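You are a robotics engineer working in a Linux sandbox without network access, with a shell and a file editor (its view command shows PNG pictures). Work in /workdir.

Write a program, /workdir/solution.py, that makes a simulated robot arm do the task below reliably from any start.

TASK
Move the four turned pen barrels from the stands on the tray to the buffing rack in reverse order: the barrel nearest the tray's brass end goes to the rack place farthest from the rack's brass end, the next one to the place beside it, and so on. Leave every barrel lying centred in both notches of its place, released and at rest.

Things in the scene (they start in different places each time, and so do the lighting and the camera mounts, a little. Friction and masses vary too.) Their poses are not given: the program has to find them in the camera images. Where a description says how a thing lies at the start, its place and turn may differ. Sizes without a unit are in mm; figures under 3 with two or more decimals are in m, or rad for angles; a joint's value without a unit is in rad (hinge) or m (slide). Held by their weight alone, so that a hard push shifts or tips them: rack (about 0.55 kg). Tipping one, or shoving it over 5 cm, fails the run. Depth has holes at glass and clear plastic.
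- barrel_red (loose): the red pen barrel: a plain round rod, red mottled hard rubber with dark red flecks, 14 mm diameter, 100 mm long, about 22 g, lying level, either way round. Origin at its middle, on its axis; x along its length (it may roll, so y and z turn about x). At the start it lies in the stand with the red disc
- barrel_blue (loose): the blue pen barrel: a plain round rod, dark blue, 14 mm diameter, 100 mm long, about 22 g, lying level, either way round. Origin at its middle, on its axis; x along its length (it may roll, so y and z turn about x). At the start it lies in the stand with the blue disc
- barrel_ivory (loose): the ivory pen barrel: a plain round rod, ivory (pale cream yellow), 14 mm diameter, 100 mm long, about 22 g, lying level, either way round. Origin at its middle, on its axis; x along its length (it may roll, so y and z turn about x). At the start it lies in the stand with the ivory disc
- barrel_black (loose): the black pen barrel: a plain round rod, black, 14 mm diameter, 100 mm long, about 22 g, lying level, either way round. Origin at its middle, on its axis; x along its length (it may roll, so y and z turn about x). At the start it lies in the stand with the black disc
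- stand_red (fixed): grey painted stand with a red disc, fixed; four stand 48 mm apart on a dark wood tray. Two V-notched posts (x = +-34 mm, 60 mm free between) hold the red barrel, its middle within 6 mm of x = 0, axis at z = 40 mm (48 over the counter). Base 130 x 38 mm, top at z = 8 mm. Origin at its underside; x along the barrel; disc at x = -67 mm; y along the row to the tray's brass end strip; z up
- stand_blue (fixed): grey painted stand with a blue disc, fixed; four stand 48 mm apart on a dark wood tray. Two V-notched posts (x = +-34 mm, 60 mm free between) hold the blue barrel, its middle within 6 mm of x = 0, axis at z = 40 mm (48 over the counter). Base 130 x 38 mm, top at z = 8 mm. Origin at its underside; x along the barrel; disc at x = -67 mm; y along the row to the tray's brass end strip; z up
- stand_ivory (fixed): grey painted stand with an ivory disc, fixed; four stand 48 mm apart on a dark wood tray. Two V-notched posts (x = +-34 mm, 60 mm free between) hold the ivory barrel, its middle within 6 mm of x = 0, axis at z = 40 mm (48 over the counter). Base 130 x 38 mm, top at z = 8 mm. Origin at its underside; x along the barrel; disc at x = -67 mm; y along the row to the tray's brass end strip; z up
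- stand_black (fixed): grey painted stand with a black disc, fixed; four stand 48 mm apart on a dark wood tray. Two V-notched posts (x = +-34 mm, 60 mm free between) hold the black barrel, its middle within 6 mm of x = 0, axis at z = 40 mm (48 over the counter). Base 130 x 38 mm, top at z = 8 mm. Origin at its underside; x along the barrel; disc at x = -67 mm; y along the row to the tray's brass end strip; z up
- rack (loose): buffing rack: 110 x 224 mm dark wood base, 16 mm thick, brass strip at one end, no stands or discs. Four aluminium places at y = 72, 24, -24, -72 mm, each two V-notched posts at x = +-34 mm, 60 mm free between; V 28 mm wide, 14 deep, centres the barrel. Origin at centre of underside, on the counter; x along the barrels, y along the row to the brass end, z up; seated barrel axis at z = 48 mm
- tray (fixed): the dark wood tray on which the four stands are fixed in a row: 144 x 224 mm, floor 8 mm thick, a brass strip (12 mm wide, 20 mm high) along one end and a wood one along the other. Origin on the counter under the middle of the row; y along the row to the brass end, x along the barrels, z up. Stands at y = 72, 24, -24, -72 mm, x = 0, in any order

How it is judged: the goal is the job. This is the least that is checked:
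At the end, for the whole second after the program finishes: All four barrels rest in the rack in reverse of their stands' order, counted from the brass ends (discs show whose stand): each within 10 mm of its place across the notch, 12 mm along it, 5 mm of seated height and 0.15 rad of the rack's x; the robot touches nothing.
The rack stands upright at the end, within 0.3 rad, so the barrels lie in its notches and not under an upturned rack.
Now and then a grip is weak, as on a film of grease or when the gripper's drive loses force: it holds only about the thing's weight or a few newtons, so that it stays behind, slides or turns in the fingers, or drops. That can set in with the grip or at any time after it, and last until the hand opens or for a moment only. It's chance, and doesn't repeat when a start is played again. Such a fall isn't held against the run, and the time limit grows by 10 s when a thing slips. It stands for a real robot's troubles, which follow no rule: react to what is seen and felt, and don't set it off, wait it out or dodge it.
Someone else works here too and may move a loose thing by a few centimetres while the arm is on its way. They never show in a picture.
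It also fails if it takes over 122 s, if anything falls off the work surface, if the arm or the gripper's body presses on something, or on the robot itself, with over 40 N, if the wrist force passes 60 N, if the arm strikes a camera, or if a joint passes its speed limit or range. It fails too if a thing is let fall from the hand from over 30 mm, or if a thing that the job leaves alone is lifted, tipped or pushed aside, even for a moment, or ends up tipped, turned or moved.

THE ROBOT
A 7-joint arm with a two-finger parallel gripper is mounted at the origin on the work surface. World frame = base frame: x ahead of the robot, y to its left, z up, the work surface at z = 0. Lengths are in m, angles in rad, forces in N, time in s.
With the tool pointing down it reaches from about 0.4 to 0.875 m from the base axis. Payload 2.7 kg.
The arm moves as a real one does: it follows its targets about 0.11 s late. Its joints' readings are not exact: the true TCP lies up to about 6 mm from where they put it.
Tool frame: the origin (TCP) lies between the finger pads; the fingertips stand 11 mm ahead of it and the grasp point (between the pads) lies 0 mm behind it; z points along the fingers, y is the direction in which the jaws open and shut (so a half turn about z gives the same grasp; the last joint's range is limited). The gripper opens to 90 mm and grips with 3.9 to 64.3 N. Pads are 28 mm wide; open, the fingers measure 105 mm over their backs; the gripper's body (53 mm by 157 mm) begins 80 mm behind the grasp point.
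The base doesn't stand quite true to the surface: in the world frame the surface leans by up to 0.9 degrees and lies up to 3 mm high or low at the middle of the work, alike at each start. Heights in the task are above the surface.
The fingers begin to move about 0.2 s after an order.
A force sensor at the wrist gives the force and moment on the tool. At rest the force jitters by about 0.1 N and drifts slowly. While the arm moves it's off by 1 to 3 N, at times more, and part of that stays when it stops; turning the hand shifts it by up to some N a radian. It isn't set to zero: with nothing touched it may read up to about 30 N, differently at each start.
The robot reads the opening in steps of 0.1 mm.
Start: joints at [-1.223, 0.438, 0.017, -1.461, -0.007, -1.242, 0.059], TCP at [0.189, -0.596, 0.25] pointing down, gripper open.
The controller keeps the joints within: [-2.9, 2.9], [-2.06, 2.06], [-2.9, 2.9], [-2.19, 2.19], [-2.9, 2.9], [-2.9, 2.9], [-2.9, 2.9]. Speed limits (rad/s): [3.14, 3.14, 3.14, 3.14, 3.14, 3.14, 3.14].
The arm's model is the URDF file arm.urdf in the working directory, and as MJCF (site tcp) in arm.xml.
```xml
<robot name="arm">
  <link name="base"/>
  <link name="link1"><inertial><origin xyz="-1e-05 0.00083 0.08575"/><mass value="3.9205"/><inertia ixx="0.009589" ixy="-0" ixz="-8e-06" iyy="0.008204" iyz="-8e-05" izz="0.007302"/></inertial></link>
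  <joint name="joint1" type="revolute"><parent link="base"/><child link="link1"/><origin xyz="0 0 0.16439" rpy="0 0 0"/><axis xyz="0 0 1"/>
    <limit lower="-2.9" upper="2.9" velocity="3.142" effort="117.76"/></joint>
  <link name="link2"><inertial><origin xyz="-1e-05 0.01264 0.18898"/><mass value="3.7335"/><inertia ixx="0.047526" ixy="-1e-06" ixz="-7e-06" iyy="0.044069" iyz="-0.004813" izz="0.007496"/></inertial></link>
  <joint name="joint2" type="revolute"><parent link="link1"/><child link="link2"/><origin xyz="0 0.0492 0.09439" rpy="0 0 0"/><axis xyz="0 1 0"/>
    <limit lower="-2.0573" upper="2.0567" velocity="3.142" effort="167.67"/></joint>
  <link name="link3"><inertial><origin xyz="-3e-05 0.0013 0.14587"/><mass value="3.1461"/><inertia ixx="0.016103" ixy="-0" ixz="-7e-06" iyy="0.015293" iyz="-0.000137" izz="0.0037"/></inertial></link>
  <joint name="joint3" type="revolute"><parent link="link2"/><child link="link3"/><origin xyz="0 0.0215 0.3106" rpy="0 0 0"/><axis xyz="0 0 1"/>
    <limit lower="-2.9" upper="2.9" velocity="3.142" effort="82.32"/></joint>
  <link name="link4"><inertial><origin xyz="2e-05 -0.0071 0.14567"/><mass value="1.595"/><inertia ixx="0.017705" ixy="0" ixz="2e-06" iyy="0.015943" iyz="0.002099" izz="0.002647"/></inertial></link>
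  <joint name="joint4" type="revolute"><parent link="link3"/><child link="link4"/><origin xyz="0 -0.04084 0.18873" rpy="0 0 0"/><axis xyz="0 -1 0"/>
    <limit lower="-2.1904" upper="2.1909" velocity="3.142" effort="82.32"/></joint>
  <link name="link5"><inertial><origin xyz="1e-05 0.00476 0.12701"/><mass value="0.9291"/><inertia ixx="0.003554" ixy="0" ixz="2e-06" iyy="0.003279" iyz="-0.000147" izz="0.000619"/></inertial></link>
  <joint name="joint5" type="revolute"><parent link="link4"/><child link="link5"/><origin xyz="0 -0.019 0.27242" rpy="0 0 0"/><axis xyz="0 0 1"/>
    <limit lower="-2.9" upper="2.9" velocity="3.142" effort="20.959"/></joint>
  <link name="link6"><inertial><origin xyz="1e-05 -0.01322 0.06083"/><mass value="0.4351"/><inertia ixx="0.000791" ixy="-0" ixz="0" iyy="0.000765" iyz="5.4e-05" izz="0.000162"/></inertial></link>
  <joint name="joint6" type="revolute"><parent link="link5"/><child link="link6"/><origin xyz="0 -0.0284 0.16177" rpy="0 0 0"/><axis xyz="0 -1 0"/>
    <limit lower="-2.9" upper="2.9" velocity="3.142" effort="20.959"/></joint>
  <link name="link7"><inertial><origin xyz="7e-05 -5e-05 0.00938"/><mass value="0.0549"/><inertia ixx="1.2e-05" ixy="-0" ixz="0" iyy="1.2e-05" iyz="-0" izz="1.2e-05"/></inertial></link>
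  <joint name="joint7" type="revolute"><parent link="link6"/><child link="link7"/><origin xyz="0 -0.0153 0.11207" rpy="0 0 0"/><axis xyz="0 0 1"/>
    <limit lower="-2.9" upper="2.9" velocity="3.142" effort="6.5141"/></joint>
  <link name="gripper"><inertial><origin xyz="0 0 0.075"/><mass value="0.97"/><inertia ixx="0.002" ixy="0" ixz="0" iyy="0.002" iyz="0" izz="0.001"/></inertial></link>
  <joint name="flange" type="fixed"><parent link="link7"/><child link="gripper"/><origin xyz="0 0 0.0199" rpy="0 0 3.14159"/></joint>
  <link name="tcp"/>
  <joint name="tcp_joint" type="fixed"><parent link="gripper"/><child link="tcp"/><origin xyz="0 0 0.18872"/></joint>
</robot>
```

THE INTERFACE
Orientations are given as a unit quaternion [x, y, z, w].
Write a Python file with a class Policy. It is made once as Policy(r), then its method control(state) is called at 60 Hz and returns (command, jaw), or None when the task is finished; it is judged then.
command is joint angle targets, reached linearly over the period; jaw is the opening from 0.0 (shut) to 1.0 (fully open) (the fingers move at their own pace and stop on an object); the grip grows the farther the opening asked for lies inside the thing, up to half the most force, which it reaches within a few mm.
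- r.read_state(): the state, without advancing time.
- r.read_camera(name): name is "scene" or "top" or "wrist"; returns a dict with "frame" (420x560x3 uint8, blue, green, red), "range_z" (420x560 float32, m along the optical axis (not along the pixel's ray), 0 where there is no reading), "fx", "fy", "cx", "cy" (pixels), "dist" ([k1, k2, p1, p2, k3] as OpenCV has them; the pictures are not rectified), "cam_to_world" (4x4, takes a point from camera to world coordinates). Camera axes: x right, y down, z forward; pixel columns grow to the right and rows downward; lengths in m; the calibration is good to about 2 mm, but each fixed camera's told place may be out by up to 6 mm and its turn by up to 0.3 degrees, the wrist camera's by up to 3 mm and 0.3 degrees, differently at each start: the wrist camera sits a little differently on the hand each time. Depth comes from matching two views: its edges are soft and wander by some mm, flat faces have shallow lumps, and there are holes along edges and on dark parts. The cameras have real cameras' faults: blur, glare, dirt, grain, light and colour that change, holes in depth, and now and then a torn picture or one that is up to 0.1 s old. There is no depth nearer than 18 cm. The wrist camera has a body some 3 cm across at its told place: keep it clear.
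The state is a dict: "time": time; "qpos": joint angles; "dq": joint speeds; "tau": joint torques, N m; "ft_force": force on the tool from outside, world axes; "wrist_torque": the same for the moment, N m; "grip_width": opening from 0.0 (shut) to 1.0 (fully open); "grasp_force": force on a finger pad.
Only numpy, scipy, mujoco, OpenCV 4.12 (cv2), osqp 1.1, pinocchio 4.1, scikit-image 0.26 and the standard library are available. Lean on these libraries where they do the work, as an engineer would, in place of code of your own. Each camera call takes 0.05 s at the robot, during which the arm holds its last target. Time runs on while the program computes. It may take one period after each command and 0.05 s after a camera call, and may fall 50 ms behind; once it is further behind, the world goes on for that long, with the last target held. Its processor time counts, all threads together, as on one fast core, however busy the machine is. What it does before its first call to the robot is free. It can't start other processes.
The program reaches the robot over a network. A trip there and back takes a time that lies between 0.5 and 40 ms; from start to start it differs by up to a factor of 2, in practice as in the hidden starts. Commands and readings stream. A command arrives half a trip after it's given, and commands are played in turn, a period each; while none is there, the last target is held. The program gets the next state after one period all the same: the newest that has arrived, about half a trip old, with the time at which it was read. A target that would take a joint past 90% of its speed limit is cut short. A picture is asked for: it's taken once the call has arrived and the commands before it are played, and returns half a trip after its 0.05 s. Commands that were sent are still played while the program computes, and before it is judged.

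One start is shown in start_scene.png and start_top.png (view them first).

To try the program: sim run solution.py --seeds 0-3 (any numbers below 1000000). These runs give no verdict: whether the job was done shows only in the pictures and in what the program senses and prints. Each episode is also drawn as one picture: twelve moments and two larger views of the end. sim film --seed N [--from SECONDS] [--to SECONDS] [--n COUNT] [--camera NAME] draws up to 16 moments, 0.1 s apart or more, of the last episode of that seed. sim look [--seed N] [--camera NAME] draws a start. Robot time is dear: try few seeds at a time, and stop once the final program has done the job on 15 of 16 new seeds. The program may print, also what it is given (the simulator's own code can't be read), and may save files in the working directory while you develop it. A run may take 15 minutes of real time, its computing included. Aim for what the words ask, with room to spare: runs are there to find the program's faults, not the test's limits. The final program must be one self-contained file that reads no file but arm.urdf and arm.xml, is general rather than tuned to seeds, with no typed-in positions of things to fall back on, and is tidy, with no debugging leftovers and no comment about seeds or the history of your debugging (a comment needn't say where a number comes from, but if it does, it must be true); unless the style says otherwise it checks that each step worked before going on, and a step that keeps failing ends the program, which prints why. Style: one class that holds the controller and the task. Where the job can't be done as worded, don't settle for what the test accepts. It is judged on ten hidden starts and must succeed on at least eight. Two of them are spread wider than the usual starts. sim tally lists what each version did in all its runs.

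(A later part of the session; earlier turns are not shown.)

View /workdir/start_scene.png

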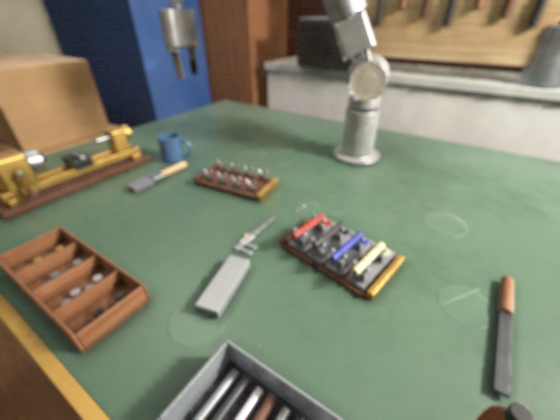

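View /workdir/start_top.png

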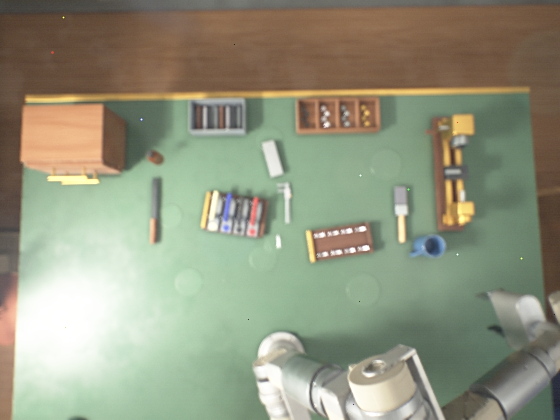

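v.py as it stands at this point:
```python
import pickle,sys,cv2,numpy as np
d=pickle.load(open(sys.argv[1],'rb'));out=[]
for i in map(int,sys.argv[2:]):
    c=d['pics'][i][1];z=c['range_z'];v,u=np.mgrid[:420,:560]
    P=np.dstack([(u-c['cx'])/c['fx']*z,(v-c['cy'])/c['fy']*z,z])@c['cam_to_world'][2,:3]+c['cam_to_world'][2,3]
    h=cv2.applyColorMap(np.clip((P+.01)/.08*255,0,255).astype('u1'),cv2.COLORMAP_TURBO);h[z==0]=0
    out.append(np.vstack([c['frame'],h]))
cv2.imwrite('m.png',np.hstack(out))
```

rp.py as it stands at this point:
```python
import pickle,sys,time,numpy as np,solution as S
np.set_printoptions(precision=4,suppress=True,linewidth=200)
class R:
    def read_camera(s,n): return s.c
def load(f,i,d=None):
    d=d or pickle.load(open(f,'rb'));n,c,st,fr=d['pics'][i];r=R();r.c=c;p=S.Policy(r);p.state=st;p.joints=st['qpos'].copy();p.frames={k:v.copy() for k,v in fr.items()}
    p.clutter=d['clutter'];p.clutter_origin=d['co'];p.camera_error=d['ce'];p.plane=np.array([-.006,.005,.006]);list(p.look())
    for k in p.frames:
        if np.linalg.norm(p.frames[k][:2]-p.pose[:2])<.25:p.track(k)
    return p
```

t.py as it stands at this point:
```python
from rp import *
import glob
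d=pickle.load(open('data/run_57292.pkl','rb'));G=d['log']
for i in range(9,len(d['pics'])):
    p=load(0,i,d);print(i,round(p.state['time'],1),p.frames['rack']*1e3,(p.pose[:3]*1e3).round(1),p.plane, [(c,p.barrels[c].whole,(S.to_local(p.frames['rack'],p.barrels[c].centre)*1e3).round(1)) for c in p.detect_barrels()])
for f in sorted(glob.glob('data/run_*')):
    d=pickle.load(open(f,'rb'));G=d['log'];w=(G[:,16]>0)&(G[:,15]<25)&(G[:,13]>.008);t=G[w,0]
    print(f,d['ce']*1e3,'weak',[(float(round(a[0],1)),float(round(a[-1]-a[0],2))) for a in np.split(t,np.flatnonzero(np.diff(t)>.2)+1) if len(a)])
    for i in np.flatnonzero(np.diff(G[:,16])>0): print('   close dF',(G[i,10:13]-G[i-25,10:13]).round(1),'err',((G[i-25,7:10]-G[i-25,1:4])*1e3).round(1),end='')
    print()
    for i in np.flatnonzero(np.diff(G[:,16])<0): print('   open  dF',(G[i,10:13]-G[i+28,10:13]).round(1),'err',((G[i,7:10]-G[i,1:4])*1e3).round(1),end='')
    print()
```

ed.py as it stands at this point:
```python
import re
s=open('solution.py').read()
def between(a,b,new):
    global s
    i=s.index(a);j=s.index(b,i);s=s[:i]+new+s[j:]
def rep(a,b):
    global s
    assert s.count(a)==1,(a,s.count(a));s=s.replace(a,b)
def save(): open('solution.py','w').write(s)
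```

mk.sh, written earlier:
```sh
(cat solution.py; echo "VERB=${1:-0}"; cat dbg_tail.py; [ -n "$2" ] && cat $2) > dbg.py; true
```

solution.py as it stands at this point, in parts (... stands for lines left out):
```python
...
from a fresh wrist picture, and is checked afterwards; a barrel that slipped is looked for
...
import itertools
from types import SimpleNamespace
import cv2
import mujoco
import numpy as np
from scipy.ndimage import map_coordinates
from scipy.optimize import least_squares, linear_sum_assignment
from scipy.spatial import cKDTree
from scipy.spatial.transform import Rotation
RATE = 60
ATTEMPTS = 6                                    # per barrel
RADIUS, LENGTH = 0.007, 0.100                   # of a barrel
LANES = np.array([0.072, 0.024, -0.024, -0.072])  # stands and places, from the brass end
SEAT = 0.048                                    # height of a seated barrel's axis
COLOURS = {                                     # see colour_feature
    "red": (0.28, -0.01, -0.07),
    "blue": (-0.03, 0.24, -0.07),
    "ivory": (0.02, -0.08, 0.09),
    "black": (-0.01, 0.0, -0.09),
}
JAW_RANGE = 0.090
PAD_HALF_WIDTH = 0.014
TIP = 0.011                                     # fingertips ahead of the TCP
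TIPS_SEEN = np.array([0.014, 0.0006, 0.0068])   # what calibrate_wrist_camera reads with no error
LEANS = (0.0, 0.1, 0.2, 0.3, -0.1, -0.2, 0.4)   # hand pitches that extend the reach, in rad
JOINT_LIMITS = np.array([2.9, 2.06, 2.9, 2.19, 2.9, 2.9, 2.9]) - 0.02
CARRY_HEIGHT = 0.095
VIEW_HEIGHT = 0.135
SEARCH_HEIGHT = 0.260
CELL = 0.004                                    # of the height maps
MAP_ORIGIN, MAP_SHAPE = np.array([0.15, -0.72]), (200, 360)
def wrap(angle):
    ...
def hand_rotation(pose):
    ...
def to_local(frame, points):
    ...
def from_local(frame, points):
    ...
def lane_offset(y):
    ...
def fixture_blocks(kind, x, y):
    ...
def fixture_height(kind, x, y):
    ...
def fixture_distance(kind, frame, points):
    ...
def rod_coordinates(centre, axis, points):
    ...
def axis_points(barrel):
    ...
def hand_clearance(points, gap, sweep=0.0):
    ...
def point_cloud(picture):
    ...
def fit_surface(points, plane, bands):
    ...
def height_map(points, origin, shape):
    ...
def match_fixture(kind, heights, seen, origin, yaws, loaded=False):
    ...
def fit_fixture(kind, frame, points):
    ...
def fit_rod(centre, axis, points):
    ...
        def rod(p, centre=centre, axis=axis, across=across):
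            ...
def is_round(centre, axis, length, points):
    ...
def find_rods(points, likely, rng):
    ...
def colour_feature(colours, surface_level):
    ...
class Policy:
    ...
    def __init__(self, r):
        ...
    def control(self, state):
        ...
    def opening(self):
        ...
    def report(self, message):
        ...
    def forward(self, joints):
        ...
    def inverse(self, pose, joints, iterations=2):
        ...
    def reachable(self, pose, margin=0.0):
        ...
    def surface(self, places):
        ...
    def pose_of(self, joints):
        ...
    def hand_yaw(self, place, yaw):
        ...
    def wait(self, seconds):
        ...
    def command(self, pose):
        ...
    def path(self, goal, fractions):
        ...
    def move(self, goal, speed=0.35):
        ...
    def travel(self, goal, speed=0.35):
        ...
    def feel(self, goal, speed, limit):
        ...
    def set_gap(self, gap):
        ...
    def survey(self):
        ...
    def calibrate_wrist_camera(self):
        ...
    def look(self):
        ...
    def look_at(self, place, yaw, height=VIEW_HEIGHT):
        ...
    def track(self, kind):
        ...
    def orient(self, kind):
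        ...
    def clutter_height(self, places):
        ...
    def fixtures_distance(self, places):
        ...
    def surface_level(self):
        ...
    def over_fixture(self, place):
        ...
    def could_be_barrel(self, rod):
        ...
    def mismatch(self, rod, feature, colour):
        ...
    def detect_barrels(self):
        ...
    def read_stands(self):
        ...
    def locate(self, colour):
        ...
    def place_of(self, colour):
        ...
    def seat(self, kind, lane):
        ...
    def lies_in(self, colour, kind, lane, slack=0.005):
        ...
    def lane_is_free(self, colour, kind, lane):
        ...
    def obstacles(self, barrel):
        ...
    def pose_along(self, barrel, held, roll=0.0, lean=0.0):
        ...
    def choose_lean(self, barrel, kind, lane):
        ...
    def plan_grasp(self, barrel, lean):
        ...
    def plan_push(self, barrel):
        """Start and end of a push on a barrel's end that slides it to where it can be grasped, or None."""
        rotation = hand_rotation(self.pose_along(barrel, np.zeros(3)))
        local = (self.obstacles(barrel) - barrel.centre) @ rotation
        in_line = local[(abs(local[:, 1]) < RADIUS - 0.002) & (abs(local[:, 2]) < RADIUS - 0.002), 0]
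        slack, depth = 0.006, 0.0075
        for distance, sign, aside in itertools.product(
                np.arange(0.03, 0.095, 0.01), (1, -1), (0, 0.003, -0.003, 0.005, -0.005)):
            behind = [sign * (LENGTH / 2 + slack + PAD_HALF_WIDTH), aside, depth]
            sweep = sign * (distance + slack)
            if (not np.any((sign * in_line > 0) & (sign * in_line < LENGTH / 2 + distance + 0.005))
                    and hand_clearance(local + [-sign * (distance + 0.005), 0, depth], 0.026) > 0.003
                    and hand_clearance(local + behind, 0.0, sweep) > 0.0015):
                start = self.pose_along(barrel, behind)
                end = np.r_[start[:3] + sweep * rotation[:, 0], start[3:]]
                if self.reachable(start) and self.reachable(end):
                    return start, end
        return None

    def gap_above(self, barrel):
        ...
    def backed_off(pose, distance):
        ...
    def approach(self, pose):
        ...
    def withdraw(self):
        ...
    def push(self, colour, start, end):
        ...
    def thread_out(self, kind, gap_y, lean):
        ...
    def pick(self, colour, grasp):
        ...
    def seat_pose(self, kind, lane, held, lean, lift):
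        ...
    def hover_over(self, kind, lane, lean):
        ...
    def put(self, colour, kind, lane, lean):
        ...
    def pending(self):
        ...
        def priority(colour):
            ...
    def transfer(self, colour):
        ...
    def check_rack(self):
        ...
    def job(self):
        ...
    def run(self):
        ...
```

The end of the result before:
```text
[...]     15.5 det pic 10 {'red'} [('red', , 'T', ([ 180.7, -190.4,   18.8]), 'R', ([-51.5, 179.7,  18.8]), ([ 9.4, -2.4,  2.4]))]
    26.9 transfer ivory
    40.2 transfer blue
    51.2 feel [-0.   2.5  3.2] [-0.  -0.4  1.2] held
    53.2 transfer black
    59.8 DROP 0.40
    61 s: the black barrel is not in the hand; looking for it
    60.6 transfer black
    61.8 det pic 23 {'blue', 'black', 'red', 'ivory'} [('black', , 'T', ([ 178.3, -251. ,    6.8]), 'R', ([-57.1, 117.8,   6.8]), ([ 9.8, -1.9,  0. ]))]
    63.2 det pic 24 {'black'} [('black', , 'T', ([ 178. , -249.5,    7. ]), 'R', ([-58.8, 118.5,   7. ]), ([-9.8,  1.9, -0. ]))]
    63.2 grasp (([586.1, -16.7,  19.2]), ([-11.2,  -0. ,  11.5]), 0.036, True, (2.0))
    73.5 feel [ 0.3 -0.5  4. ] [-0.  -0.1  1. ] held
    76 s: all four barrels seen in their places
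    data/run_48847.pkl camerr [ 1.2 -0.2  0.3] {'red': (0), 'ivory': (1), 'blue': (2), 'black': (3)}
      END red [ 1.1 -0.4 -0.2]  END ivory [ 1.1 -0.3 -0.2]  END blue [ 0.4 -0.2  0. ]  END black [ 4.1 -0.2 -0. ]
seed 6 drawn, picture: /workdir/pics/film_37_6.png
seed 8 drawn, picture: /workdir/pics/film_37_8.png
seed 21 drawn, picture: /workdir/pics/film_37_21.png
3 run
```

```bash
cd /workdir; python3 v.py data/run_62003.pkl 11 16; cp m.png m0.png; python3 v.py data/run_48847.pkl 10; python3 -c "
import cv2,numpy as np
cv2.imwrite('m.png',np.hstack([cv2.imread('m0.png'),cv2.imread('m.png')]))"; cat > t.py <<'E'
from rp import *
p=load('data/run_62003.pkl',11);p.detect_barrels();b=p.barrels['red']
rot=S.hand_rotation(p.pose_along(b,np.zeros(3)));L=(p.obstacles(b)-b.centre)@rot
for x in range(-100,130,10):
    m=(abs(L[:,0]*1e3-x)<5)&(L[:,2]<0.0);y=L[m,1]*1e3;print(x,y[y<0].max(initial=-99).round(1),y[y>0].min(initial=99).round(1))
for d in(.03,.04,.05,.06):print(d,S.hand_clearance(L+[-(d+.005),0,.0075],.026),[round(S.hand_clearance(L+[.07,a,.0075],0,d+.006)*1e3,1) for a in(0,.003,-.003,.005,-.005)])
E
python3 t.py
```

View /workdir/m.png

```text
-100 -99.0 99.0
-90 -99.0 99.0
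-80 -9.3 99.0
-70 -9.4 17.6
-60 -11.0 16.4
-50 -11.4 16.4
-40 -9.4 15.2
-30 -8.3 14.0
-20 -9.7 12.8
-10 -10.7 11.6
0 -10.4 11.6
10 -10.6 10.4
20 -11.2 9.2
30 -10.8 8.0
40 -99.0 29.6
50 -99.0 99.0
60 -99.0 99.0
70 -99.0 99.0
80 -99.0 99.0
90 -99.0 99.0
100 -99.0 99.0
110 -99.0 99.0
120 -99.0 99.0
0.03 -0.011708475696140688 [np.float64(0.9), np.float64(-2.1), np.float64(1.9), np.float64(-4.1), np.float64(0.0)]
0.04 -0.00302492808317561 [np.float64(0.9), np.float64(-2.1), np.float64(1.9), np.float64(-4.1), np.float64(-0.1)]
0.05 0.006975071916824392 [np.float64(0.9), np.float64(-2.1), np.float64(0.7), np.float64(-4.1), np.float64(-1.3)]
0.06 0.009895362396686255 [np.float64(0.9), np.float64(-2.1), np.float64(-0.5), np.float64(-4.1), np.float64(-2.5)]
```

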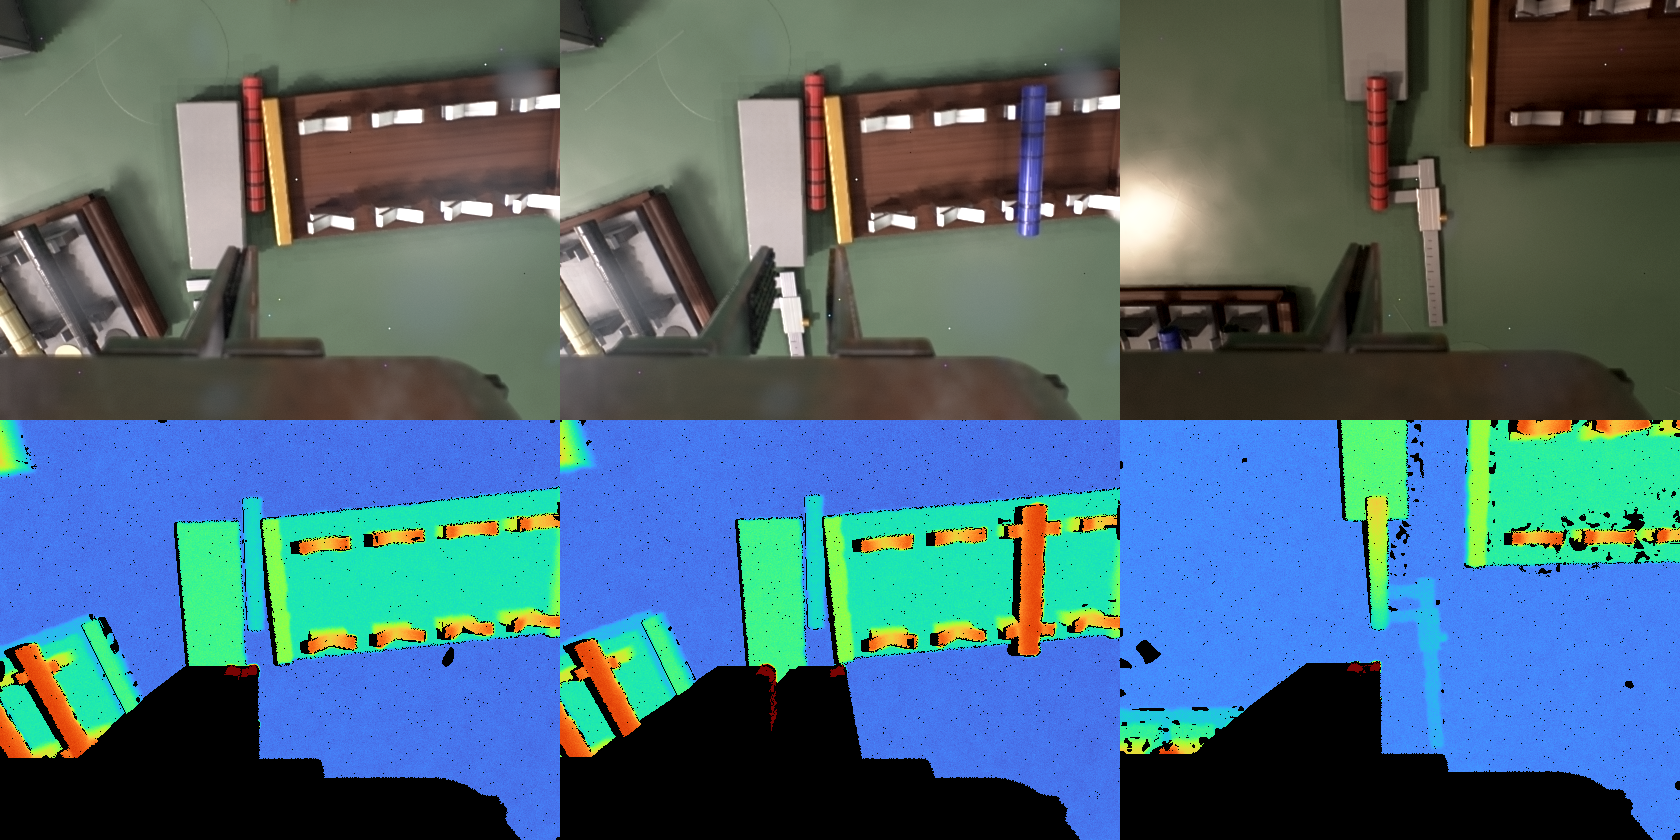

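```bash
cd /workdir; cat > e8.py <<'E'
from ed import *
rep('''        for distance, sign, aside in itertools.product(
                np.arange(0.03, 0.095, 0.01), (1, -1), (0, 0.003, -0.003, 0.005, -0.005)):
            behind = [sign * (LENGTH / 2 + slack + PAD_HALF_WIDTH), aside, depth]
            sweep = sign * (distance + slack)
            if (not np.any((sign * in_line > 0) & (sign * in_line < LENGTH / 2 + distance + 0.005))
                    and hand_clearance(local + [-sign * (distance + 0.005), 0, depth], 0.026) > 0.003
                    and hand_clearance(local + behind, 0.0, sweep) > 0.0015):
                start = self.pose_along(barrel, behind)
                end = np.r_[start[:3] + sweep * rotation[:, 0], start[3:]]
                if self.reachable(start) and self.reachable(end):
                    return start, end
''','''        for off_centre, distance, sign in itertools.product((0.005, 0.024), np.arange(0.02, 0.095, 0.01), (1, -1)):
            if (np.any((sign * in_line > 0) & (sign * in_line < LENGTH / 2 + distance + 0.005))
                    or hand_clearance(local + [-sign * (distance + off_centre), 0, depth], 0.026) < 0.003):
                continue
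            sweep = sign * (distance + slack)
            for aside in (0, 0.002, -0.002, 0.003, -0.003, 0.005, -0.005):
                behind = [sign * (LENGTH / 2 + slack + PAD_HALF_WIDTH), aside, depth]
                start = self.pose_along(barrel, behind)
                end = np.r_[start[:3] + sweep * rotation[:, 0], start[3:]]
                if hand_clearance(local + behind, 0.0, sweep) > 0.0015 and self.reachable(start) \\
                        and self.reachable(end):
                    return start, end
''')
save()
E
python3 e8.py; cat > t.py <<'E'
from rp import *
for i in(11,16,21):
  p=load('data/run_62003.pkl',i);p.detect_barrels();print(p.plan_push(p.barrels['red']))
E
python3 t.py; mv data/run_* data/old; sed -i 's/^FR=.*/FR={1:.36};DROPS=FR/' drop.py; sh mk.sh 0 drop.py; sim run dbg.py --seeds 8 | sed 's/np\.[A-Za-z0-9_]*//g; s/array//g'; cat solution.py
```

```text
(array([ 0.6367, -0.0209,  0.0142, -0.1709, -0.0013,  0.    ]), array([ 0.6919, -0.0304,  0.0142, -0.1709, -0.0013,  0.    ]))
(array([ 0.6369, -0.0205,  0.0142, -0.1764, -0.0007,  0.    ]), array([ 0.6723, -0.0269,  0.0143, -0.1764, -0.0007,  0.    ]))
(array([ 0.6365, -0.0203,  0.014 , -0.1759, -0.0024,  0.    ]), array([ 0.6916, -0.0301,  0.0141, -0.1759, -0.0024,  0.    ]))
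seed 8: ran (75.58 s, 4.2 s of it while the program computed)
  peaks (forces smoothed over 0.04 s; joint_speed as a share of its limit): {'wrist_N': 5.17, 'joint_speed': 0.26}; upsets: ['rack was moved 16 mm at 2.1 s']
  printed:
    2.9 track rack True [10.4 14.5 26.8] pic 6
    4.8 transfer red
    11.1 DROP 0.36
    12 s: the red barrel is not in the hand; looking for it
    12.4 transfer red
    15.1 det pic 10 {'red', 'black', 'blue', 'ivory'} [('red', , 'T', ([  48.9, -243. ,    6.5]), 'R', ([ 19.9, 122.9,   6.5]), ([ 9.8, -2. , -0. ]))]
    16.4 det pic 11 {'red'} [('red', , 'T', ([  49.2, -241.1,    6.8]), 'R', ([ 21.2, 123.4,   6.8]), ([-9.8,  1.8, -0. ]))]
    16.4 grasp None
    16.4 push (([636.4, -19.6,  14.1]), ([ 55.1, -10. ,   0.2]))
    23.6 transfer red
    24.4 det pic 12 {'red'} [('red', , 'T', ([  97. , -257.7,    6.7]), 'R', ([ 71.7, 118.4,   6.7]), ([ 9.9, -1.5,  0. ]))]
    24.4 grasp (([759.4, -39.8,  14.3]), ([-8.9, -0.1,  0. ]), 0.036, True, (3.4))
    29.0 feel [-0.9  0.2  3.6] [-0.1  0.   1.8] 
    36.8 transfer blue
    49.7 transfer ivory
    62.0 transfer black
    74 s: all four barrels seen in their places
    data/run_61989.pkl camerr [-0.4 -1.   0.6] {'red': (0), 'blue': (1), 'ivory': (2), 'black': (3)}
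      END red [ 1.1 -0.7 -0. ]  END blue [ 0.6 -0.3  0. ]  END ivory [0.1 0.2 0. ]  END black [-1.   0.1  0.2]
seed 8 drawn, picture: /workdir/pics/film_38_8.png
1 run
"""Move four pen barrels from the tray's stands to the buffing rack, in reverse order.

The top camera finds the tray and the rack roughly. Every grasp and every placing is aimed
from a fresh wrist picture, and is checked afterwards; a barrel that slipped is looked for
and taken again.

Lengths are in m. Places are (x, y, height over the work surface). A hand pose is a place
followed by yaw, pitch and roll, which are zero for fingers down and tool x along world x.
"""
import itertools
from types import SimpleNamespace

import cv2
import mujoco
import numpy as np
from scipy.ndimage import map_coordinates
from scipy.optimize import least_squares, linear_sum_assignment
from scipy.spatial import cKDTree
from scipy.spatial.transform import Rotation

RATE = 60
ATTEMPTS = 6                                    # per barrel

RADIUS, LENGTH = 0.007, 0.100                   # of a barrel
LANES = np.array([0.072, 0.024, -0.024, -0.072])  # stands and places, from the brass end
SEAT = 0.048                                    # height of a seated barrel's axis
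COLOURS = {                                     # see colour_feature
    "red": (0.28, -0.01, -0.07),
    "blue": (-0.03, 0.24, -0.07),
    "ivory": (0.02, -0.08, 0.09),
    "black": (-0.01, 0.0, -0.09),
}

JAW_RANGE = 0.090
PAD_HALF_WIDTH = 0.014
TIP = 0.011                                     # fingertips ahead of the TCP
TIPS_SEEN = np.array([0.014, 0.0006, 0.0068])   # what calibrate_wrist_camera reads with no error
LEANS = (0.0, 0.1, 0.2, 0.3, -0.1, -0.2, 0.4)   # hand pitches that extend the reach, in rad
JOINT_LIMITS = np.array([2.9, 2.06, 2.9, 2.19, 2.9, 2.9, 2.9]) - 0.02
CARRY_HEIGHT = 0.095
VIEW_HEIGHT = 0.135
SEARCH_HEIGHT = 0.260
CELL = 0.004                                    # of the height maps
MAP_ORIGIN, MAP_SHAPE = np.array([0.15, -0.72]), (200, 360)


# ---------------------------------------------------------------- geometry

def wrap(angle):
    return (angle + np.pi) % (2 * np.pi) - np.pi


def hand_rotation(pose):
    return Rotation.from_euler("ZYX", [pose[3], pose[4], np.pi + pose[5]]).as_matrix()


def to_local(frame, points):
    """Places as seen from a fixture's frame (x, y, yaw)."""
    turn = Rotation.from_euler("z", frame[2]).as_matrix()
    return (np.asarray(points) - [frame[0], frame[1], 0.0]) @ turn


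def from_local(frame, points):
    turn = Rotation.from_euler("z", frame[2]).as_matrix()
    return np.asarray(points) @ turn.T + [frame[0], frame[1], 0.0]


def lane_offset(y):
    """Sideways distance from the nearest stand or place."""
    return abs(abs(abs(y) - 0.048) - 0.024)


def fixture_blocks(kind, x, y):
    """The tray's or rack's blocks, each as (distance outside in x, the same in y, top)."""
    lane, strip = lane_offset(y), abs(abs(y) - 0.106) - 0.006
    posts = (abs(abs(x) - 0.034) - 0.004, lane - 0.0165, np.minimum(0.038 + lane, 0.052))
    if kind == "rack":
        return [posts, (abs(x) - 0.055, abs(y) - 0.112, 0.016), (abs(x) - 0.055, strip, 0.026)]
    return [posts, (abs(x + 0.014) - 0.072, abs(y) - 0.112, 0.008),
            (abs(x + 0.014) - 0.066, strip, 0.020), (abs(x + 0.017) - 0.065, lane - 0.019, 0.016)]


def fixture_height(kind, x, y):
    return np.max([np.where((dx < 0) & (dy < 0), top, 0.0)
                   for dx, dy, top in fixture_blocks(kind, x, y)], axis=0)


def fixture_distance(kind, frame, points):
    """Signed distance from places to a fixture and the surface it stands on."""
    x, y, z = to_local(frame, points).T
    distance = z
    for dx, dy, top in fixture_blocks(kind, x, y):
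        excess = np.array([dx, dy, z - top])
        block = np.linalg.norm(np.maximum(excess, 0), axis=0) + np.minimum(excess.max(axis=0), 0)
        distance = np.minimum(distance, block)
    return distance


def rod_coordinates(centre, axis, points):
    """Each point's position along a rod's axis and distance from it."""
    offset = points - centre
    along = offset @ axis
    return along, np.linalg.norm(offset - along[:, None] * axis, axis=1)


def axis_points(barrel):
    return barrel.centre + np.linspace(-0.045, 0.045, 19)[:, None] * barrel.axis


def hand_clearance(points, gap, sweep=0.0):
    """Least room between points in the tool frame and the hand coming down on them.

    The hand may then go on by the sweep, along its x.
    """
    x, y, z = points.T
    x = x - np.clip(x, min(sweep, 0), max(sweep, 0))
    back = gap / 2 + 0.007 + 0.04 * np.clip(TIP - z, 0, 0.075)
    # Room under the fingertips counts threefold, since the descent feels for contact.
    fingers = np.max([abs(x) - PAD_HALF_WIDTH, abs(y) - back, 3 * (z - TIP)], axis=0)
    body = np.max([abs(x) - 0.032, abs(y) - 0.083, z + 0.060], axis=0)
    camera = np.max([abs(x - 0.07) - 0.045, abs(y) - 0.06, z + 0.135], axis=0)
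    return np.min([fingers, body, camera], initial=np.inf)


# ---------------------------------------------------------------- perception

def point_cloud(picture):
    """World points and their colours, without the smear at depth edges."""
    depth = cv2.medianBlur(picture["range_z"], 3)
    kernel = np.ones((3, 3), np.uint8)
    spread = cv2.dilate(depth, kernel) - cv2.erode(np.where(depth > 0, depth, 9.0), kernel)
    rows, cols = np.nonzero((depth > 0) & (spread < 6.0 * depth / picture["fx"]))
    matrix = np.array([[picture["fx"], 0, picture["cx"]], [0, picture["fy"], picture["cy"]], [0, 0, 1]])
    pixels = np.c_[cols, rows].astype(np.float32)[:, None]
    rays = cv2.undistortPoints(pixels, matrix, np.asarray(picture["dist"]))[:, 0]
    points = np.c_[rays, np.ones(len(rays))] * depth[rows, cols, None]
    pose = np.asarray(picture["cam_to_world"])
    return points @ pose[:3, :3].T + pose[:3, 3], picture["frame"][rows, cols]


def fit_surface(points, plane, bands):
    """Refine the work surface z = plane . (x, y, 1) within ever narrower bands."""
    points = points[::11]
    design = np.c_[points[:, :2], np.ones(len(points))]
    counts, edges = np.histogram(points[:, 2] - design @ plane, bins=12, range=(-0.012, 0.012))
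    plane = plane + [0, 0, edges[counts.argmax()] + 0.001]
    for band in bands:
        near = abs(points[:, 2] - design @ plane) < band
        if near.sum() > 200:
            plane = np.linalg.lstsq(design[near], points[near, 2], rcond=None)[0]
    return plane


def height_map(points, origin, shape):
    """Mean height per cell, and 1 where a cell was seen."""
    ranges = [(o, o + n * CELL) for o, n in zip(origin, shape)]
    count, total = (
        cv2.GaussianBlur(np.histogram2d(*points[:, :2].T, shape, ranges, weights=w)[0], (0, 0), 0.7)
        for w in (None, np.maximum(points[:, 2], 0)))
    return (total / (count + 1e-6)).astype(np.float32), (count > 0.2).astype(np.float32)


def match_fixture(kind, heights, seen, origin, yaws, loaded=False):
    """Best frame for a fixture in a height map, and its mismatch (0 is perfect).

    Unless the fixture is known to be loaded, the lanes where barrels may lie are ignored.
    """
    half = 36
    grid = np.mgrid[-half:half + 1, -half:half + 1] * CELL
    heights = np.minimum(heights, 0.07) * seen
    best = (np.inf, None)
    for yaw in yaws:
        x = grid[0] * np.cos(yaw) + grid[1] * np.sin(yaw)
        y = grid[1] * np.cos(yaw) - grid[0] * np.sin(yaw)
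        model = fixture_height(kind, x, y)
        mask = (abs(x) < 0.075) & (abs(y) < 0.128)
        if loaded:
            model[(lane_offset(y) < RADIUS) & (abs(x) < LENGTH / 2)] = SEAT + 0.005
        else:
            mask &= (lane_offset(y) > 0.009) | (abs(x) > 0.062)
        model, mask = cv2.GaussianBlur(model.astype(np.float32), (0, 0), 1.0), mask.astype(np.float32)
        actual, cross, expected = (
            cv2.matchTemplate(image, template, cv2.TM_CCORR) for image, template in
            ((heights ** 2, mask), (heights, mask * model), (seen, mask * model ** 2)))
        in_view = expected > 0.3 * (mask * model ** 2).sum()
        error = np.where(in_view, (actual - 2 * cross + expected) / np.maximum(expected, 1e-9), np.inf)
        cell = np.unravel_index(error.argmin(), error.shape)
        if error[cell] < best[0]:
            best = (error[cell], np.r_[origin + (np.array(cell) + half + 0.5) * CELL, yaw])
    return best[1], best[0]


def fit_fixture(kind, frame, points):
    """Refine a fixture's frame on a close view. None unless the view bears the fit out."""
    x, y, z = to_local(frame, points).T
    on_barrel = (lane_offset(y) < 0.010) & (z > SEAT - 0.003)
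    points = points[(abs(x) < 0.066) & (abs(y) < 0.120) & ~on_barrel]
    if len(points) < 1500:
        return None
    points = points[::len(points) // 6000 + 1]
    for scale in (0.003, 0.001):
        fit = least_squares(lambda f: fixture_distance(kind, f, points), frame, loss="cauchy",
                            f_scale=scale, x_scale=[0.01, 0.01, 0.1], ftol=1e-5, max_nfev=15)
        frame = fit.x
    agrees = abs(fit.fun) < 0.002
    x, y, _ = to_local(frame, points[agrees & (points[:, 2] > 0.036)]).T
    per_post = np.histogram2d(x, y, (2, 4), ((-0.05, 0.05), (-0.096, 0.096)))[0]
    return frame if agrees.mean() > 0.8 and np.sum(per_post >= 3) >= 3 else None


def fit_rod(centre, axis, points):
    """Fit a barrel's cylinder to the points near a guess. Gives centre, axis and its points."""
    for band in (0.004, 0.002):
        along, radial = rod_coordinates(centre, axis, points)
        near = points[(abs(radial - RADIUS) < band) & (abs(along) < 0.085)]
        if len(near) < 30:
            break
        near = near[::len(near) // 600 + 1]
        across = np.linalg.svd(axis[None])[2][1:]

        def rod(p, centre=centre, axis=axis, across=across):
            turned = axis + p[2:] @ across
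            return centre + p[:2] @ across, turned / np.linalg.norm(turned)

        fit = least_squares(lambda p: rod_coordinates(*rod(p), near)[1] - RADIUS, np.zeros(4),
                            loss="cauchy", f_scale=0.0007, x_scale=[0.01, 0.01, 0.2, 0.2], max_nfev=12)
        centre, axis = rod(fit.x)
    along, radial = rod_coordinates(centre, axis, points)
    members = np.flatnonzero(abs(radial - RADIUS) < 0.0015)
    members = members[np.argsort(along[members])]
    if len(members):                            # leave out other things in line with it
        ends = np.searchsorted(along[members], along[members] + LENGTH + 0.005)
        start = np.argmax(ends - np.arange(len(members)))
        members = members[start:ends[start]]
    return centre, axis, members


def is_round(centre, axis, length, points):
    """Whether a fitted rod has a barrel's round, free back, and is not the edge of something wider."""
    side = np.cross(axis, [0, 0, 1])
    side /= np.linalg.norm(side)
    along, across, up = ((points - centre) @ np.array([axis, side, np.cross(side, axis)]).T).T
    back = (abs(along) < length / 2) & (abs(across) < RADIUS + 0.005) & (up > 0.002) & (up < RADIUS + 0.005)
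    misfit = abs(np.hypot(across[back], up[back]) - RADIUS)
    if back.sum() < 60 or np.mean(misfit < 0.0012) < 0.75:
        return False
    left, right = np.percentile(across[back], [3, 97])
    return left < -0.002 and right > 0.002 and right - left > 0.0075


def find_rods(points, likely, rng):
    """Yield (centre, axis, indices of its points, seen length) for barrel-like rods.

    RANSAC on the likely points: two points on a barrel's back give a guess of its axis.
    """
    if likely.sum() < 100:
        return
    middle = points[likely].mean(axis=0)
    sample = (rng.permutation(points[likely])[:1200] - middle).astype(np.float32)
    first, second = sample[rng.integers(len(sample), size=(2, 20000))]
    span = np.linalg.norm(second - first, axis=1)
    pairs = np.flatnonzero((span > 0.045) & (span < 0.095))[:2500]
    axes = (second - first)[pairs] / span[pairs, None]
    centres = (first + second)[pairs] / 2 - np.float32([0, 0, 0.9 * RADIUS])
    votes = np.zeros((len(pairs), len(sample)), bool)
    for start in range(0, len(pairs), 50):
        a, c = axes[start:start + 50], centres[start:start + 50]
        along = (a @ sample.T - np.sum(a * c, axis=1)[:, None]) ** 2
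        radial = np.sum(sample ** 2, axis=1) - 2 * c @ sample.T + np.sum(c ** 2, axis=1)[:, None] - along
        votes[start:start + 50] = (radial > (RADIUS - 0.0015) ** 2) & (radial < (RADIUS + 0.0015) ** 2) \
            & (along < 0.06 ** 2)
    for _ in range(10 if len(pairs) else 0):
        score = np.count_nonzero(votes, axis=1)
        best = score.argmax()
        if score[best] < 20:
            return
        nearby = np.flatnonzero(rod_coordinates(centres[best] + middle, axes[best], points)[1] < 0.025)
        centre, axis, members = fit_rod(centres[best] + middle, axes[best].astype(float), points[nearby])
        votes[:, votes[best].copy()] = False
        if len(members) < 60:
            continue
        low, high = np.percentile((points[nearby[members]] - centre) @ axis, [0.5, 99.5])
        centre = centre + axis * (low + high) / 2
        along, radial = rod_coordinates(centre, axis, sample + middle)
        votes[:, (radial < RADIUS + 0.003) & (abs(along) < 0.055)] = False
        if high - low > 0.055 and is_round(centre, axis, high - low, points[nearby]):
< truncated lines 314-725 >
...rel.axis[1], barrel.axis[0]))
        axis = barrel.axis * np.sign(barrel.axis[:2] @ [np.cos(yaw), np.sin(yaw)])
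        pose = np.r_[barrel.centre, yaw, lean - np.arcsin(axis[2]), roll]
        pose[:3] -= hand_rotation(pose) @ held
        return pose

    def choose_lean(self, barrel, kind, lane):
        """The least pitch of the hand against the barrel with which it reaches both barrel and lane."""
        seat = self.seat(kind, lane)
        for lean in LEANS:
            if (self.reachable(np.r_[seat, self.hand_yaw(seat, self.frames[kind][2]), lean, 0], 0.015)
                    and self.reachable(self.pose_along(barrel, np.zeros(3), 0.0, lean), 0.005)):
                return lean
        return 0.0

    def plan_grasp(self, barrel, lean):
        """The plainest grasp with ample room, else the roomiest. None if the barrel is hemmed in."""
        obstacles = self.obstacles(barrel)
        options = itertools.product(
            np.linspace(-0.028, 0.028, 15),                     # barrel's middle along the pads
            (-0.002, 0.002, 0.0055, 0.0075, 0.010, 0.0125),     # and along the fingers
            (0.036, 0.026, 0.020),                              # gap
            (0, 0.2, -0.2, 0.36, -0.36, 0.5, -0.5))             # roll
        ranked = sorted((abs(along) / 0.008 + ((depth + 0.002) / 0.006) ** 2 + (0.036 - gap) / 0.02
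                         + abs(roll) / 0.1, (along, depth, gap, roll)) for along, depth, gap, roll in options)
        around, best = {}, None
        for cost, (along, depth, gap, roll) in ranked:
            if best is not None and best.merit >= 0.004 - 0.0002 * cost:
                break
            if roll not in around:
                rotation = hand_rotation(self.pose_along(barrel, np.zeros(3), roll, lean))
                local = (obstacles - barrel.centre) @ rotation
                around[roll] = local[(abs(local[:, 0]) < 0.05) & (abs(local[:, 1]) < 0.035) | (local[:, 2] < -0.04)]
            held = [along, 0, depth - along * np.tan(lean)]
            room = hand_clearance(around[roll] + held, gap)
            merit = min(room, 0.004) - 0.0002 * cost
            if room > 0.001 and (best is None or merit > best.merit):
                pose = self.pose_along(barrel, held, roll, lean)
                if self.reachable(pose):
                    best = SimpleNamespace(pose=pose, gap=gap, lean=lean, shallow=depth > 0.005, merit=merit)
        return best

    def plan_push(self, barrel):
        """Start and end of a push on a barrel's end that slides it to where it can be grasped, or None."""
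        rotation = hand_rotation(self.pose_along(barrel, np.zeros(3)))
        local = (self.obstacles(barrel) - barrel.centre) @ rotation
        in_line = local[(abs(local[:, 1]) < RADIUS - 0.002) & (abs(local[:, 2]) < RADIUS - 0.002), 0]
        slack, depth = 0.006, 0.0075
        for off_centre, distance, sign in itertools.product((0.005, 0.024), np.arange(0.02, 0.095, 0.01), (1, -1)):
            if (np.any((sign * in_line > 0) & (sign * in_line < LENGTH / 2 + distance + 0.005))
                    or hand_clearance(local + [-sign * (distance + off_centre), 0, depth], 0.026) < 0.003):
                continue
            sweep = sign * (distance + slack)
            for aside in (0, 0.002, -0.002, 0.003, -0.003, 0.005, -0.005):
                behind = [sign * (LENGTH / 2 + slack + PAD_HALF_WIDTH), aside, depth]
                start = self.pose_along(barrel, behind)
                end = np.r_[start[:3] + sweep * rotation[:, 0], start[3:]]
                if hand_clearance(local + behind, 0.0, sweep) > 0.0015 and self.reachable(start) \
                        and self.reachable(end):
                    return start, end
        return None

    def gap_above(self, barrel):
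        """For a barrel down among the posts: the fixture, and the y of the gap it can leave by."""
        for kind, frame in self.frames.items():
            x, y, z = to_local(frame, axis_points(barrel)).T
            under = (abs(abs(x) - 0.034) < 0.008) & (abs(y) < 0.1) & (z < 0.038)
            if under.any():
                return kind, 0.048 * np.round(y[under].mean() / 0.048)
        return None

    # ------------------------------------------------------------ handling

    @staticmethod
    def backed_off(pose, distance):
        return np.r_[pose[:3] - distance * hand_rotation(pose)[:, 2], pose[3:]]

    def approach(self, pose):
        """Bring the fingertips to just short of a barrel's back."""
        above = self.backed_off(pose, max(0.03, 0.075 - pose[2]))
        yield from self.travel(np.r_[above[:2], max(above[2], CARRY_HEIGHT), above[3:]])
        if np.linalg.norm(above[:2] - pose[:2]) > 0.003:
            yield from self.move(above, 0.1)
        yield from self.move(self.backed_off(pose, max(0.026, 0.060 - pose[2])), 0.1)

    def withdraw(self):
        """Back out the way the fingers point, then rise to the carrying height."""
        if np.linalg.norm(self.pose[4:]) > 0.1:
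            yield from self.move(self.backed_off(self.pose, max(0.03, 0.075 - self.pose[2])), 0.07)
        yield from self.move(np.r_[self.pose[:2], max(self.pose[2], CARRY_HEIGHT), self.pose[3:]], 0.07)

    def push(self, colour, start, end):
        """Slide a barrel along its length with the shut fingertips."""
        self.gap = 0.0
        yield from self.approach(start)
        if (yield from self.feel(start, 0.025, 4.0)) is None or self.pose[2] < start[2] + 0.004:
            end[2] += self.pose[2] - start[2]
            yield from self.feel(end, 0.035, 4.0)
            self.barrels[colour].centre += (self.pose - start)[:3]
            yield from self.move(np.r_[self.pose[:3] + 0.08 * (start - end)[:3], self.pose[3:]])
        yield from self.withdraw()

    def thread_out(self, kind, gap_y, lean):
        """Lift the held barrel through the gap between two posts, giving way to their sides."""
        frame, held = self.frames[kind], self.held
        x, _, z = to_local(frame, self.pose[:3] + hand_rotation(self.pose) @ held)
        below = np.r_[from_local(frame, [x, gap_y, 0.035]), self.hand_yaw(self.pose, frame[2]), lean, self.pose[5]]
        below[:3] -= hand_rotation(below) @ held
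        sideways = from_local([0, 0, frame[2]], [0, 1, 0])
        yield from self.move(np.r_[self.pose[:2], self.pose[2] + max(0.035 - z, 0), self.pose[3:]], 0.025)
        yield from self.wait(0.15)
        if (yield from self.feel(below, 0.02, 6.0)) is not None:
            return False
        for _ in range(4):
            force = yield from self.feel(below + [0, 0, 0.023, 0, 0, 0], 0.015, 4.0)
            if force is None:
                return True
            below[:3] += 0.0007 * np.sign(force @ sideways) * sideways
            yield from self.move(below, 0.025)
            yield from self.wait(0.15)
        return False

    def pick(self, colour, grasp):
        """Take a barrel and lift it clear. False if it is not in the hand afterwards."""
        barrel = self.barrels[colour]
        self.gap = grasp.gap
        yield from self.approach(grasp.pose)
        if not grasp.shallow:
            yield from self.feel(grasp.pose, 0.025, 4.0)
        elif (yield from self.feel(self.backed_off(grasp.pose, 0.004), 0.03, 4.0)) is None:
            yield from self.feel(self.backed_off(grasp.pose, -0.004), 0.008, 3.0)   # down to the floor
        gripped_at = self.pose
        held = (barrel.centre - self.pose[:3]) @ hand_rotation(self.pose)
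        if held[2] + held[0] * np.tan(grasp.lean) < TIP + 0.003:
            yield from self.set_gap(0.0)
            if abs(self.opening() - 2 * RADIUS) < 0.003:
                self.held = held * [1, 0, 1]
                way_out = self.gap_above(barrel)
                if way_out is None or (yield from self.thread_out(*way_out, grasp.lean)):
                    del self.barrels[colour]
                    yield from self.withdraw()
                    return self.held is not None
                yield from self.move(np.r_[self.pose[:2], gripped_at[2] + 0.004, self.pose[3:]], 0.025)
                self.held = None
            yield from self.set_gap(grasp.gap)
        yield from self.withdraw()
        return False

    def seat_pose(self, kind, lane, held, lean, lift):
        """The hand's pose for the held barrel to lie in a lane, with the pads clear of the posts."""
        seat = self.seat(kind, lane)
        pose = np.r_[seat + [0, 0, lift], self.hand_yaw(seat, self.frames[kind][2]), lean, 0]
        room = 0.012 - 0.01 * abs(lean)
        off_centre = held[0] - np.clip(held[0], -room, room)
        pose[:3] -= hand_rotation(pose) @ (held - off_centre * np.array([1, 0, -np.tan(lean)]))
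        return pose

    def hover_over(self, kind, lane, lean):
        """Bring the held barrel to just over a lane, until a fresh picture confirms the aim."""
        held = self.held
        yield from self.travel(self.seat_pose(kind, lane, held, lean, CARRY_HEIGHT - SEAT), 0.22)
        for _ in range(5):
            if self.held is None:
                break
            yield from self.look()
            if not self.track(kind):
                yield from self.move(self.pose + [0, 0, 0.03, 0, 0, 0])
                continue
            hover = self.seat_pose(kind, lane, held, lean, 0.020)
            if not self.reachable(self.seat_pose(kind, lane, held, lean, 0.0)):
                break
            aimed = np.linalg.norm(hover[:3] - self.pose[:3]) < 0.004
            if np.linalg.norm(hover[:2] - self.pose[:2]) > 0.008:
                yield from self.travel(np.r_[hover[:2], CARRY_HEIGHT, hover[3:]])
            yield from self.move(hover, 0.06)
            if aimed:
                return self.held is not None
        return False

    def put(self, colour, kind, lane, lean):
        """Lay the held barrel in a lane. False if it left the hand, or the lane could not be aimed at."""
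        held = self.held
        if not (yield from self.hover_over(kind, lane, lean)):
            return False
        seated = self.seat_pose(kind, lane, held, lean, -0.0005)
        yield from self.feel(seated, 0.018, 3.0)
        if self.pose[2] > seated[2] + 0.006:    # it has shifted in the fingers: press it level
            yield from self.feel(seated, 0.008, 8.0)
        if self.held is None:
            return False
        self.held = None
        yield from self.set_gap(0.028)
        axis = from_local([0, 0, self.frames[kind][2]], [1, 0, 0])
        self.barrels[colour] = SimpleNamespace(centre=self.seat(kind, lane), axis=axis, whole=False)
        yield from self.move(np.r_[self.pose[:2], CARRY_HEIGHT, self.pose[3:]])
        return True

    # ------------------------------------------------------------ the task

    def pending(self):
        """Barrels still to do, in order.

        Strays come first, unless they lie low between the stands, where they are easier to get
        once their neighbours are gone. The rest go so that none is carried over a finished one.
        """
        def priority(colour):
            if self.lies_in(colour, "tray", self.stand_of[colour], 0.02):
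                return 1, -np.linalg.norm(self.seat("rack", self.place_of(colour))[:2] - self.frames["tray"][:2])
            way_out = self.gap_above(self.barrels[colour]) if colour in self.barrels else None
            return 2 if way_out is not None and way_out[0] == "tray" else 0, 0.0

        return sorted((c for c in COLOURS if c not in self.done), key=priority)

    def transfer(self, colour):
        """One try at bringing a barrel to its place. False if there is no room to try now."""
        yield from self.locate(colour)
        barrel, place, stand = self.barrels[colour], ("rack", self.place_of(colour)), ("tray", self.stand_of[colour])
        if self.lies_in(colour, *place):
            yield from self.check_rack()
            return True
        goal = place if self.lane_is_free(colour, *place) else stand
        if not self.lane_is_free(colour, *goal) or goal == stand and self.lies_in(colour, *stand, 0.02):
            return False
        grasp = self.plan_grasp(barrel, self.choose_lean(barrel, *goal))
        if grasp is None:
            push = self.plan_push(barrel)
            if push is not None:
                yield from self.push(colour, *push)
            return push is not None
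        if (yield from self.pick(colour, grasp)) and (yield from self.put(colour, *goal, grasp.lean)):
            yield from self.check_rack()
        elif self.held is None:
            self.report(f"the {colour} barrel is not in the hand; looking for it")
        else:
            self.report(f"cannot aim at the {goal[0]}; taking the {colour} barrel back to its stand")
            if not (yield from self.put(colour, *stand, grasp.lean)) and self.held is not None:
                raise RuntimeError(f"cannot put the {colour} barrel down")
            yield from self.check_rack()
        return True

    def check_rack(self):
        """See afresh which barrels lie as they should."""
        expected = {c for c in COLOURS if self.lies_in(c, "rack", self.place_of(c), 0.02)}
        seen = None
        for height in (VIEW_HEIGHT, VIEW_HEIGHT + 0.03, SEARCH_HEIGHT):
            yield from self.look_at(self.frames["rack"], self.frames["rack"][2], height)
            if self.track("rack"):
                seen = self.detect_barrels() | (seen or set())
                if seen >= expected and all(self.barrels[c].whole for c in expected):
                    break
        if seen is None:
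            raise RuntimeError("cannot make out the rack")
        self.done = {c for c in seen if self.lies_in(c, "rack", self.place_of(c))}

    def job(self):
        self.joints = np.array(self.state["qpos"])
        yield from self.calibrate_wrist_camera()
        yield from self.survey()
        self.pose = self.pose_of(self.joints)
        rough = {kind: frame.copy() for kind, frame in self.frames.items()}
        yield from self.move(np.r_[self.pose[:3], self.pose[3], 0, 0])
        yield from self.orient("rack")
        yield from self.orient("tray")
        self.clutter_origin = MAP_ORIGIN + (self.frames["tray"] - rough["tray"])[:2]
        self.read_stands()
        tries = dict.fromkeys(COLOURS, 0)
        while self.pending():
            for colour in self.pending():
                if tries[colour] >= ATTEMPTS:
                    raise RuntimeError(f"the {colour} barrel is not in its place after {ATTEMPTS} tries")
                if (yield from self.transfer(colour)):
                    tries[colour] += 1
                    break
            else:
                raise RuntimeError(f"no room to move the barrels still to do: {', '.join(self.pending())}")
        self.report("all four barrels seen in their places")

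    def run(self):
        try:
            yield from self.job()
        except RuntimeError as reason:
            self.report(f"stopped: {reason}")
        yield from self.wait(0.2)
```

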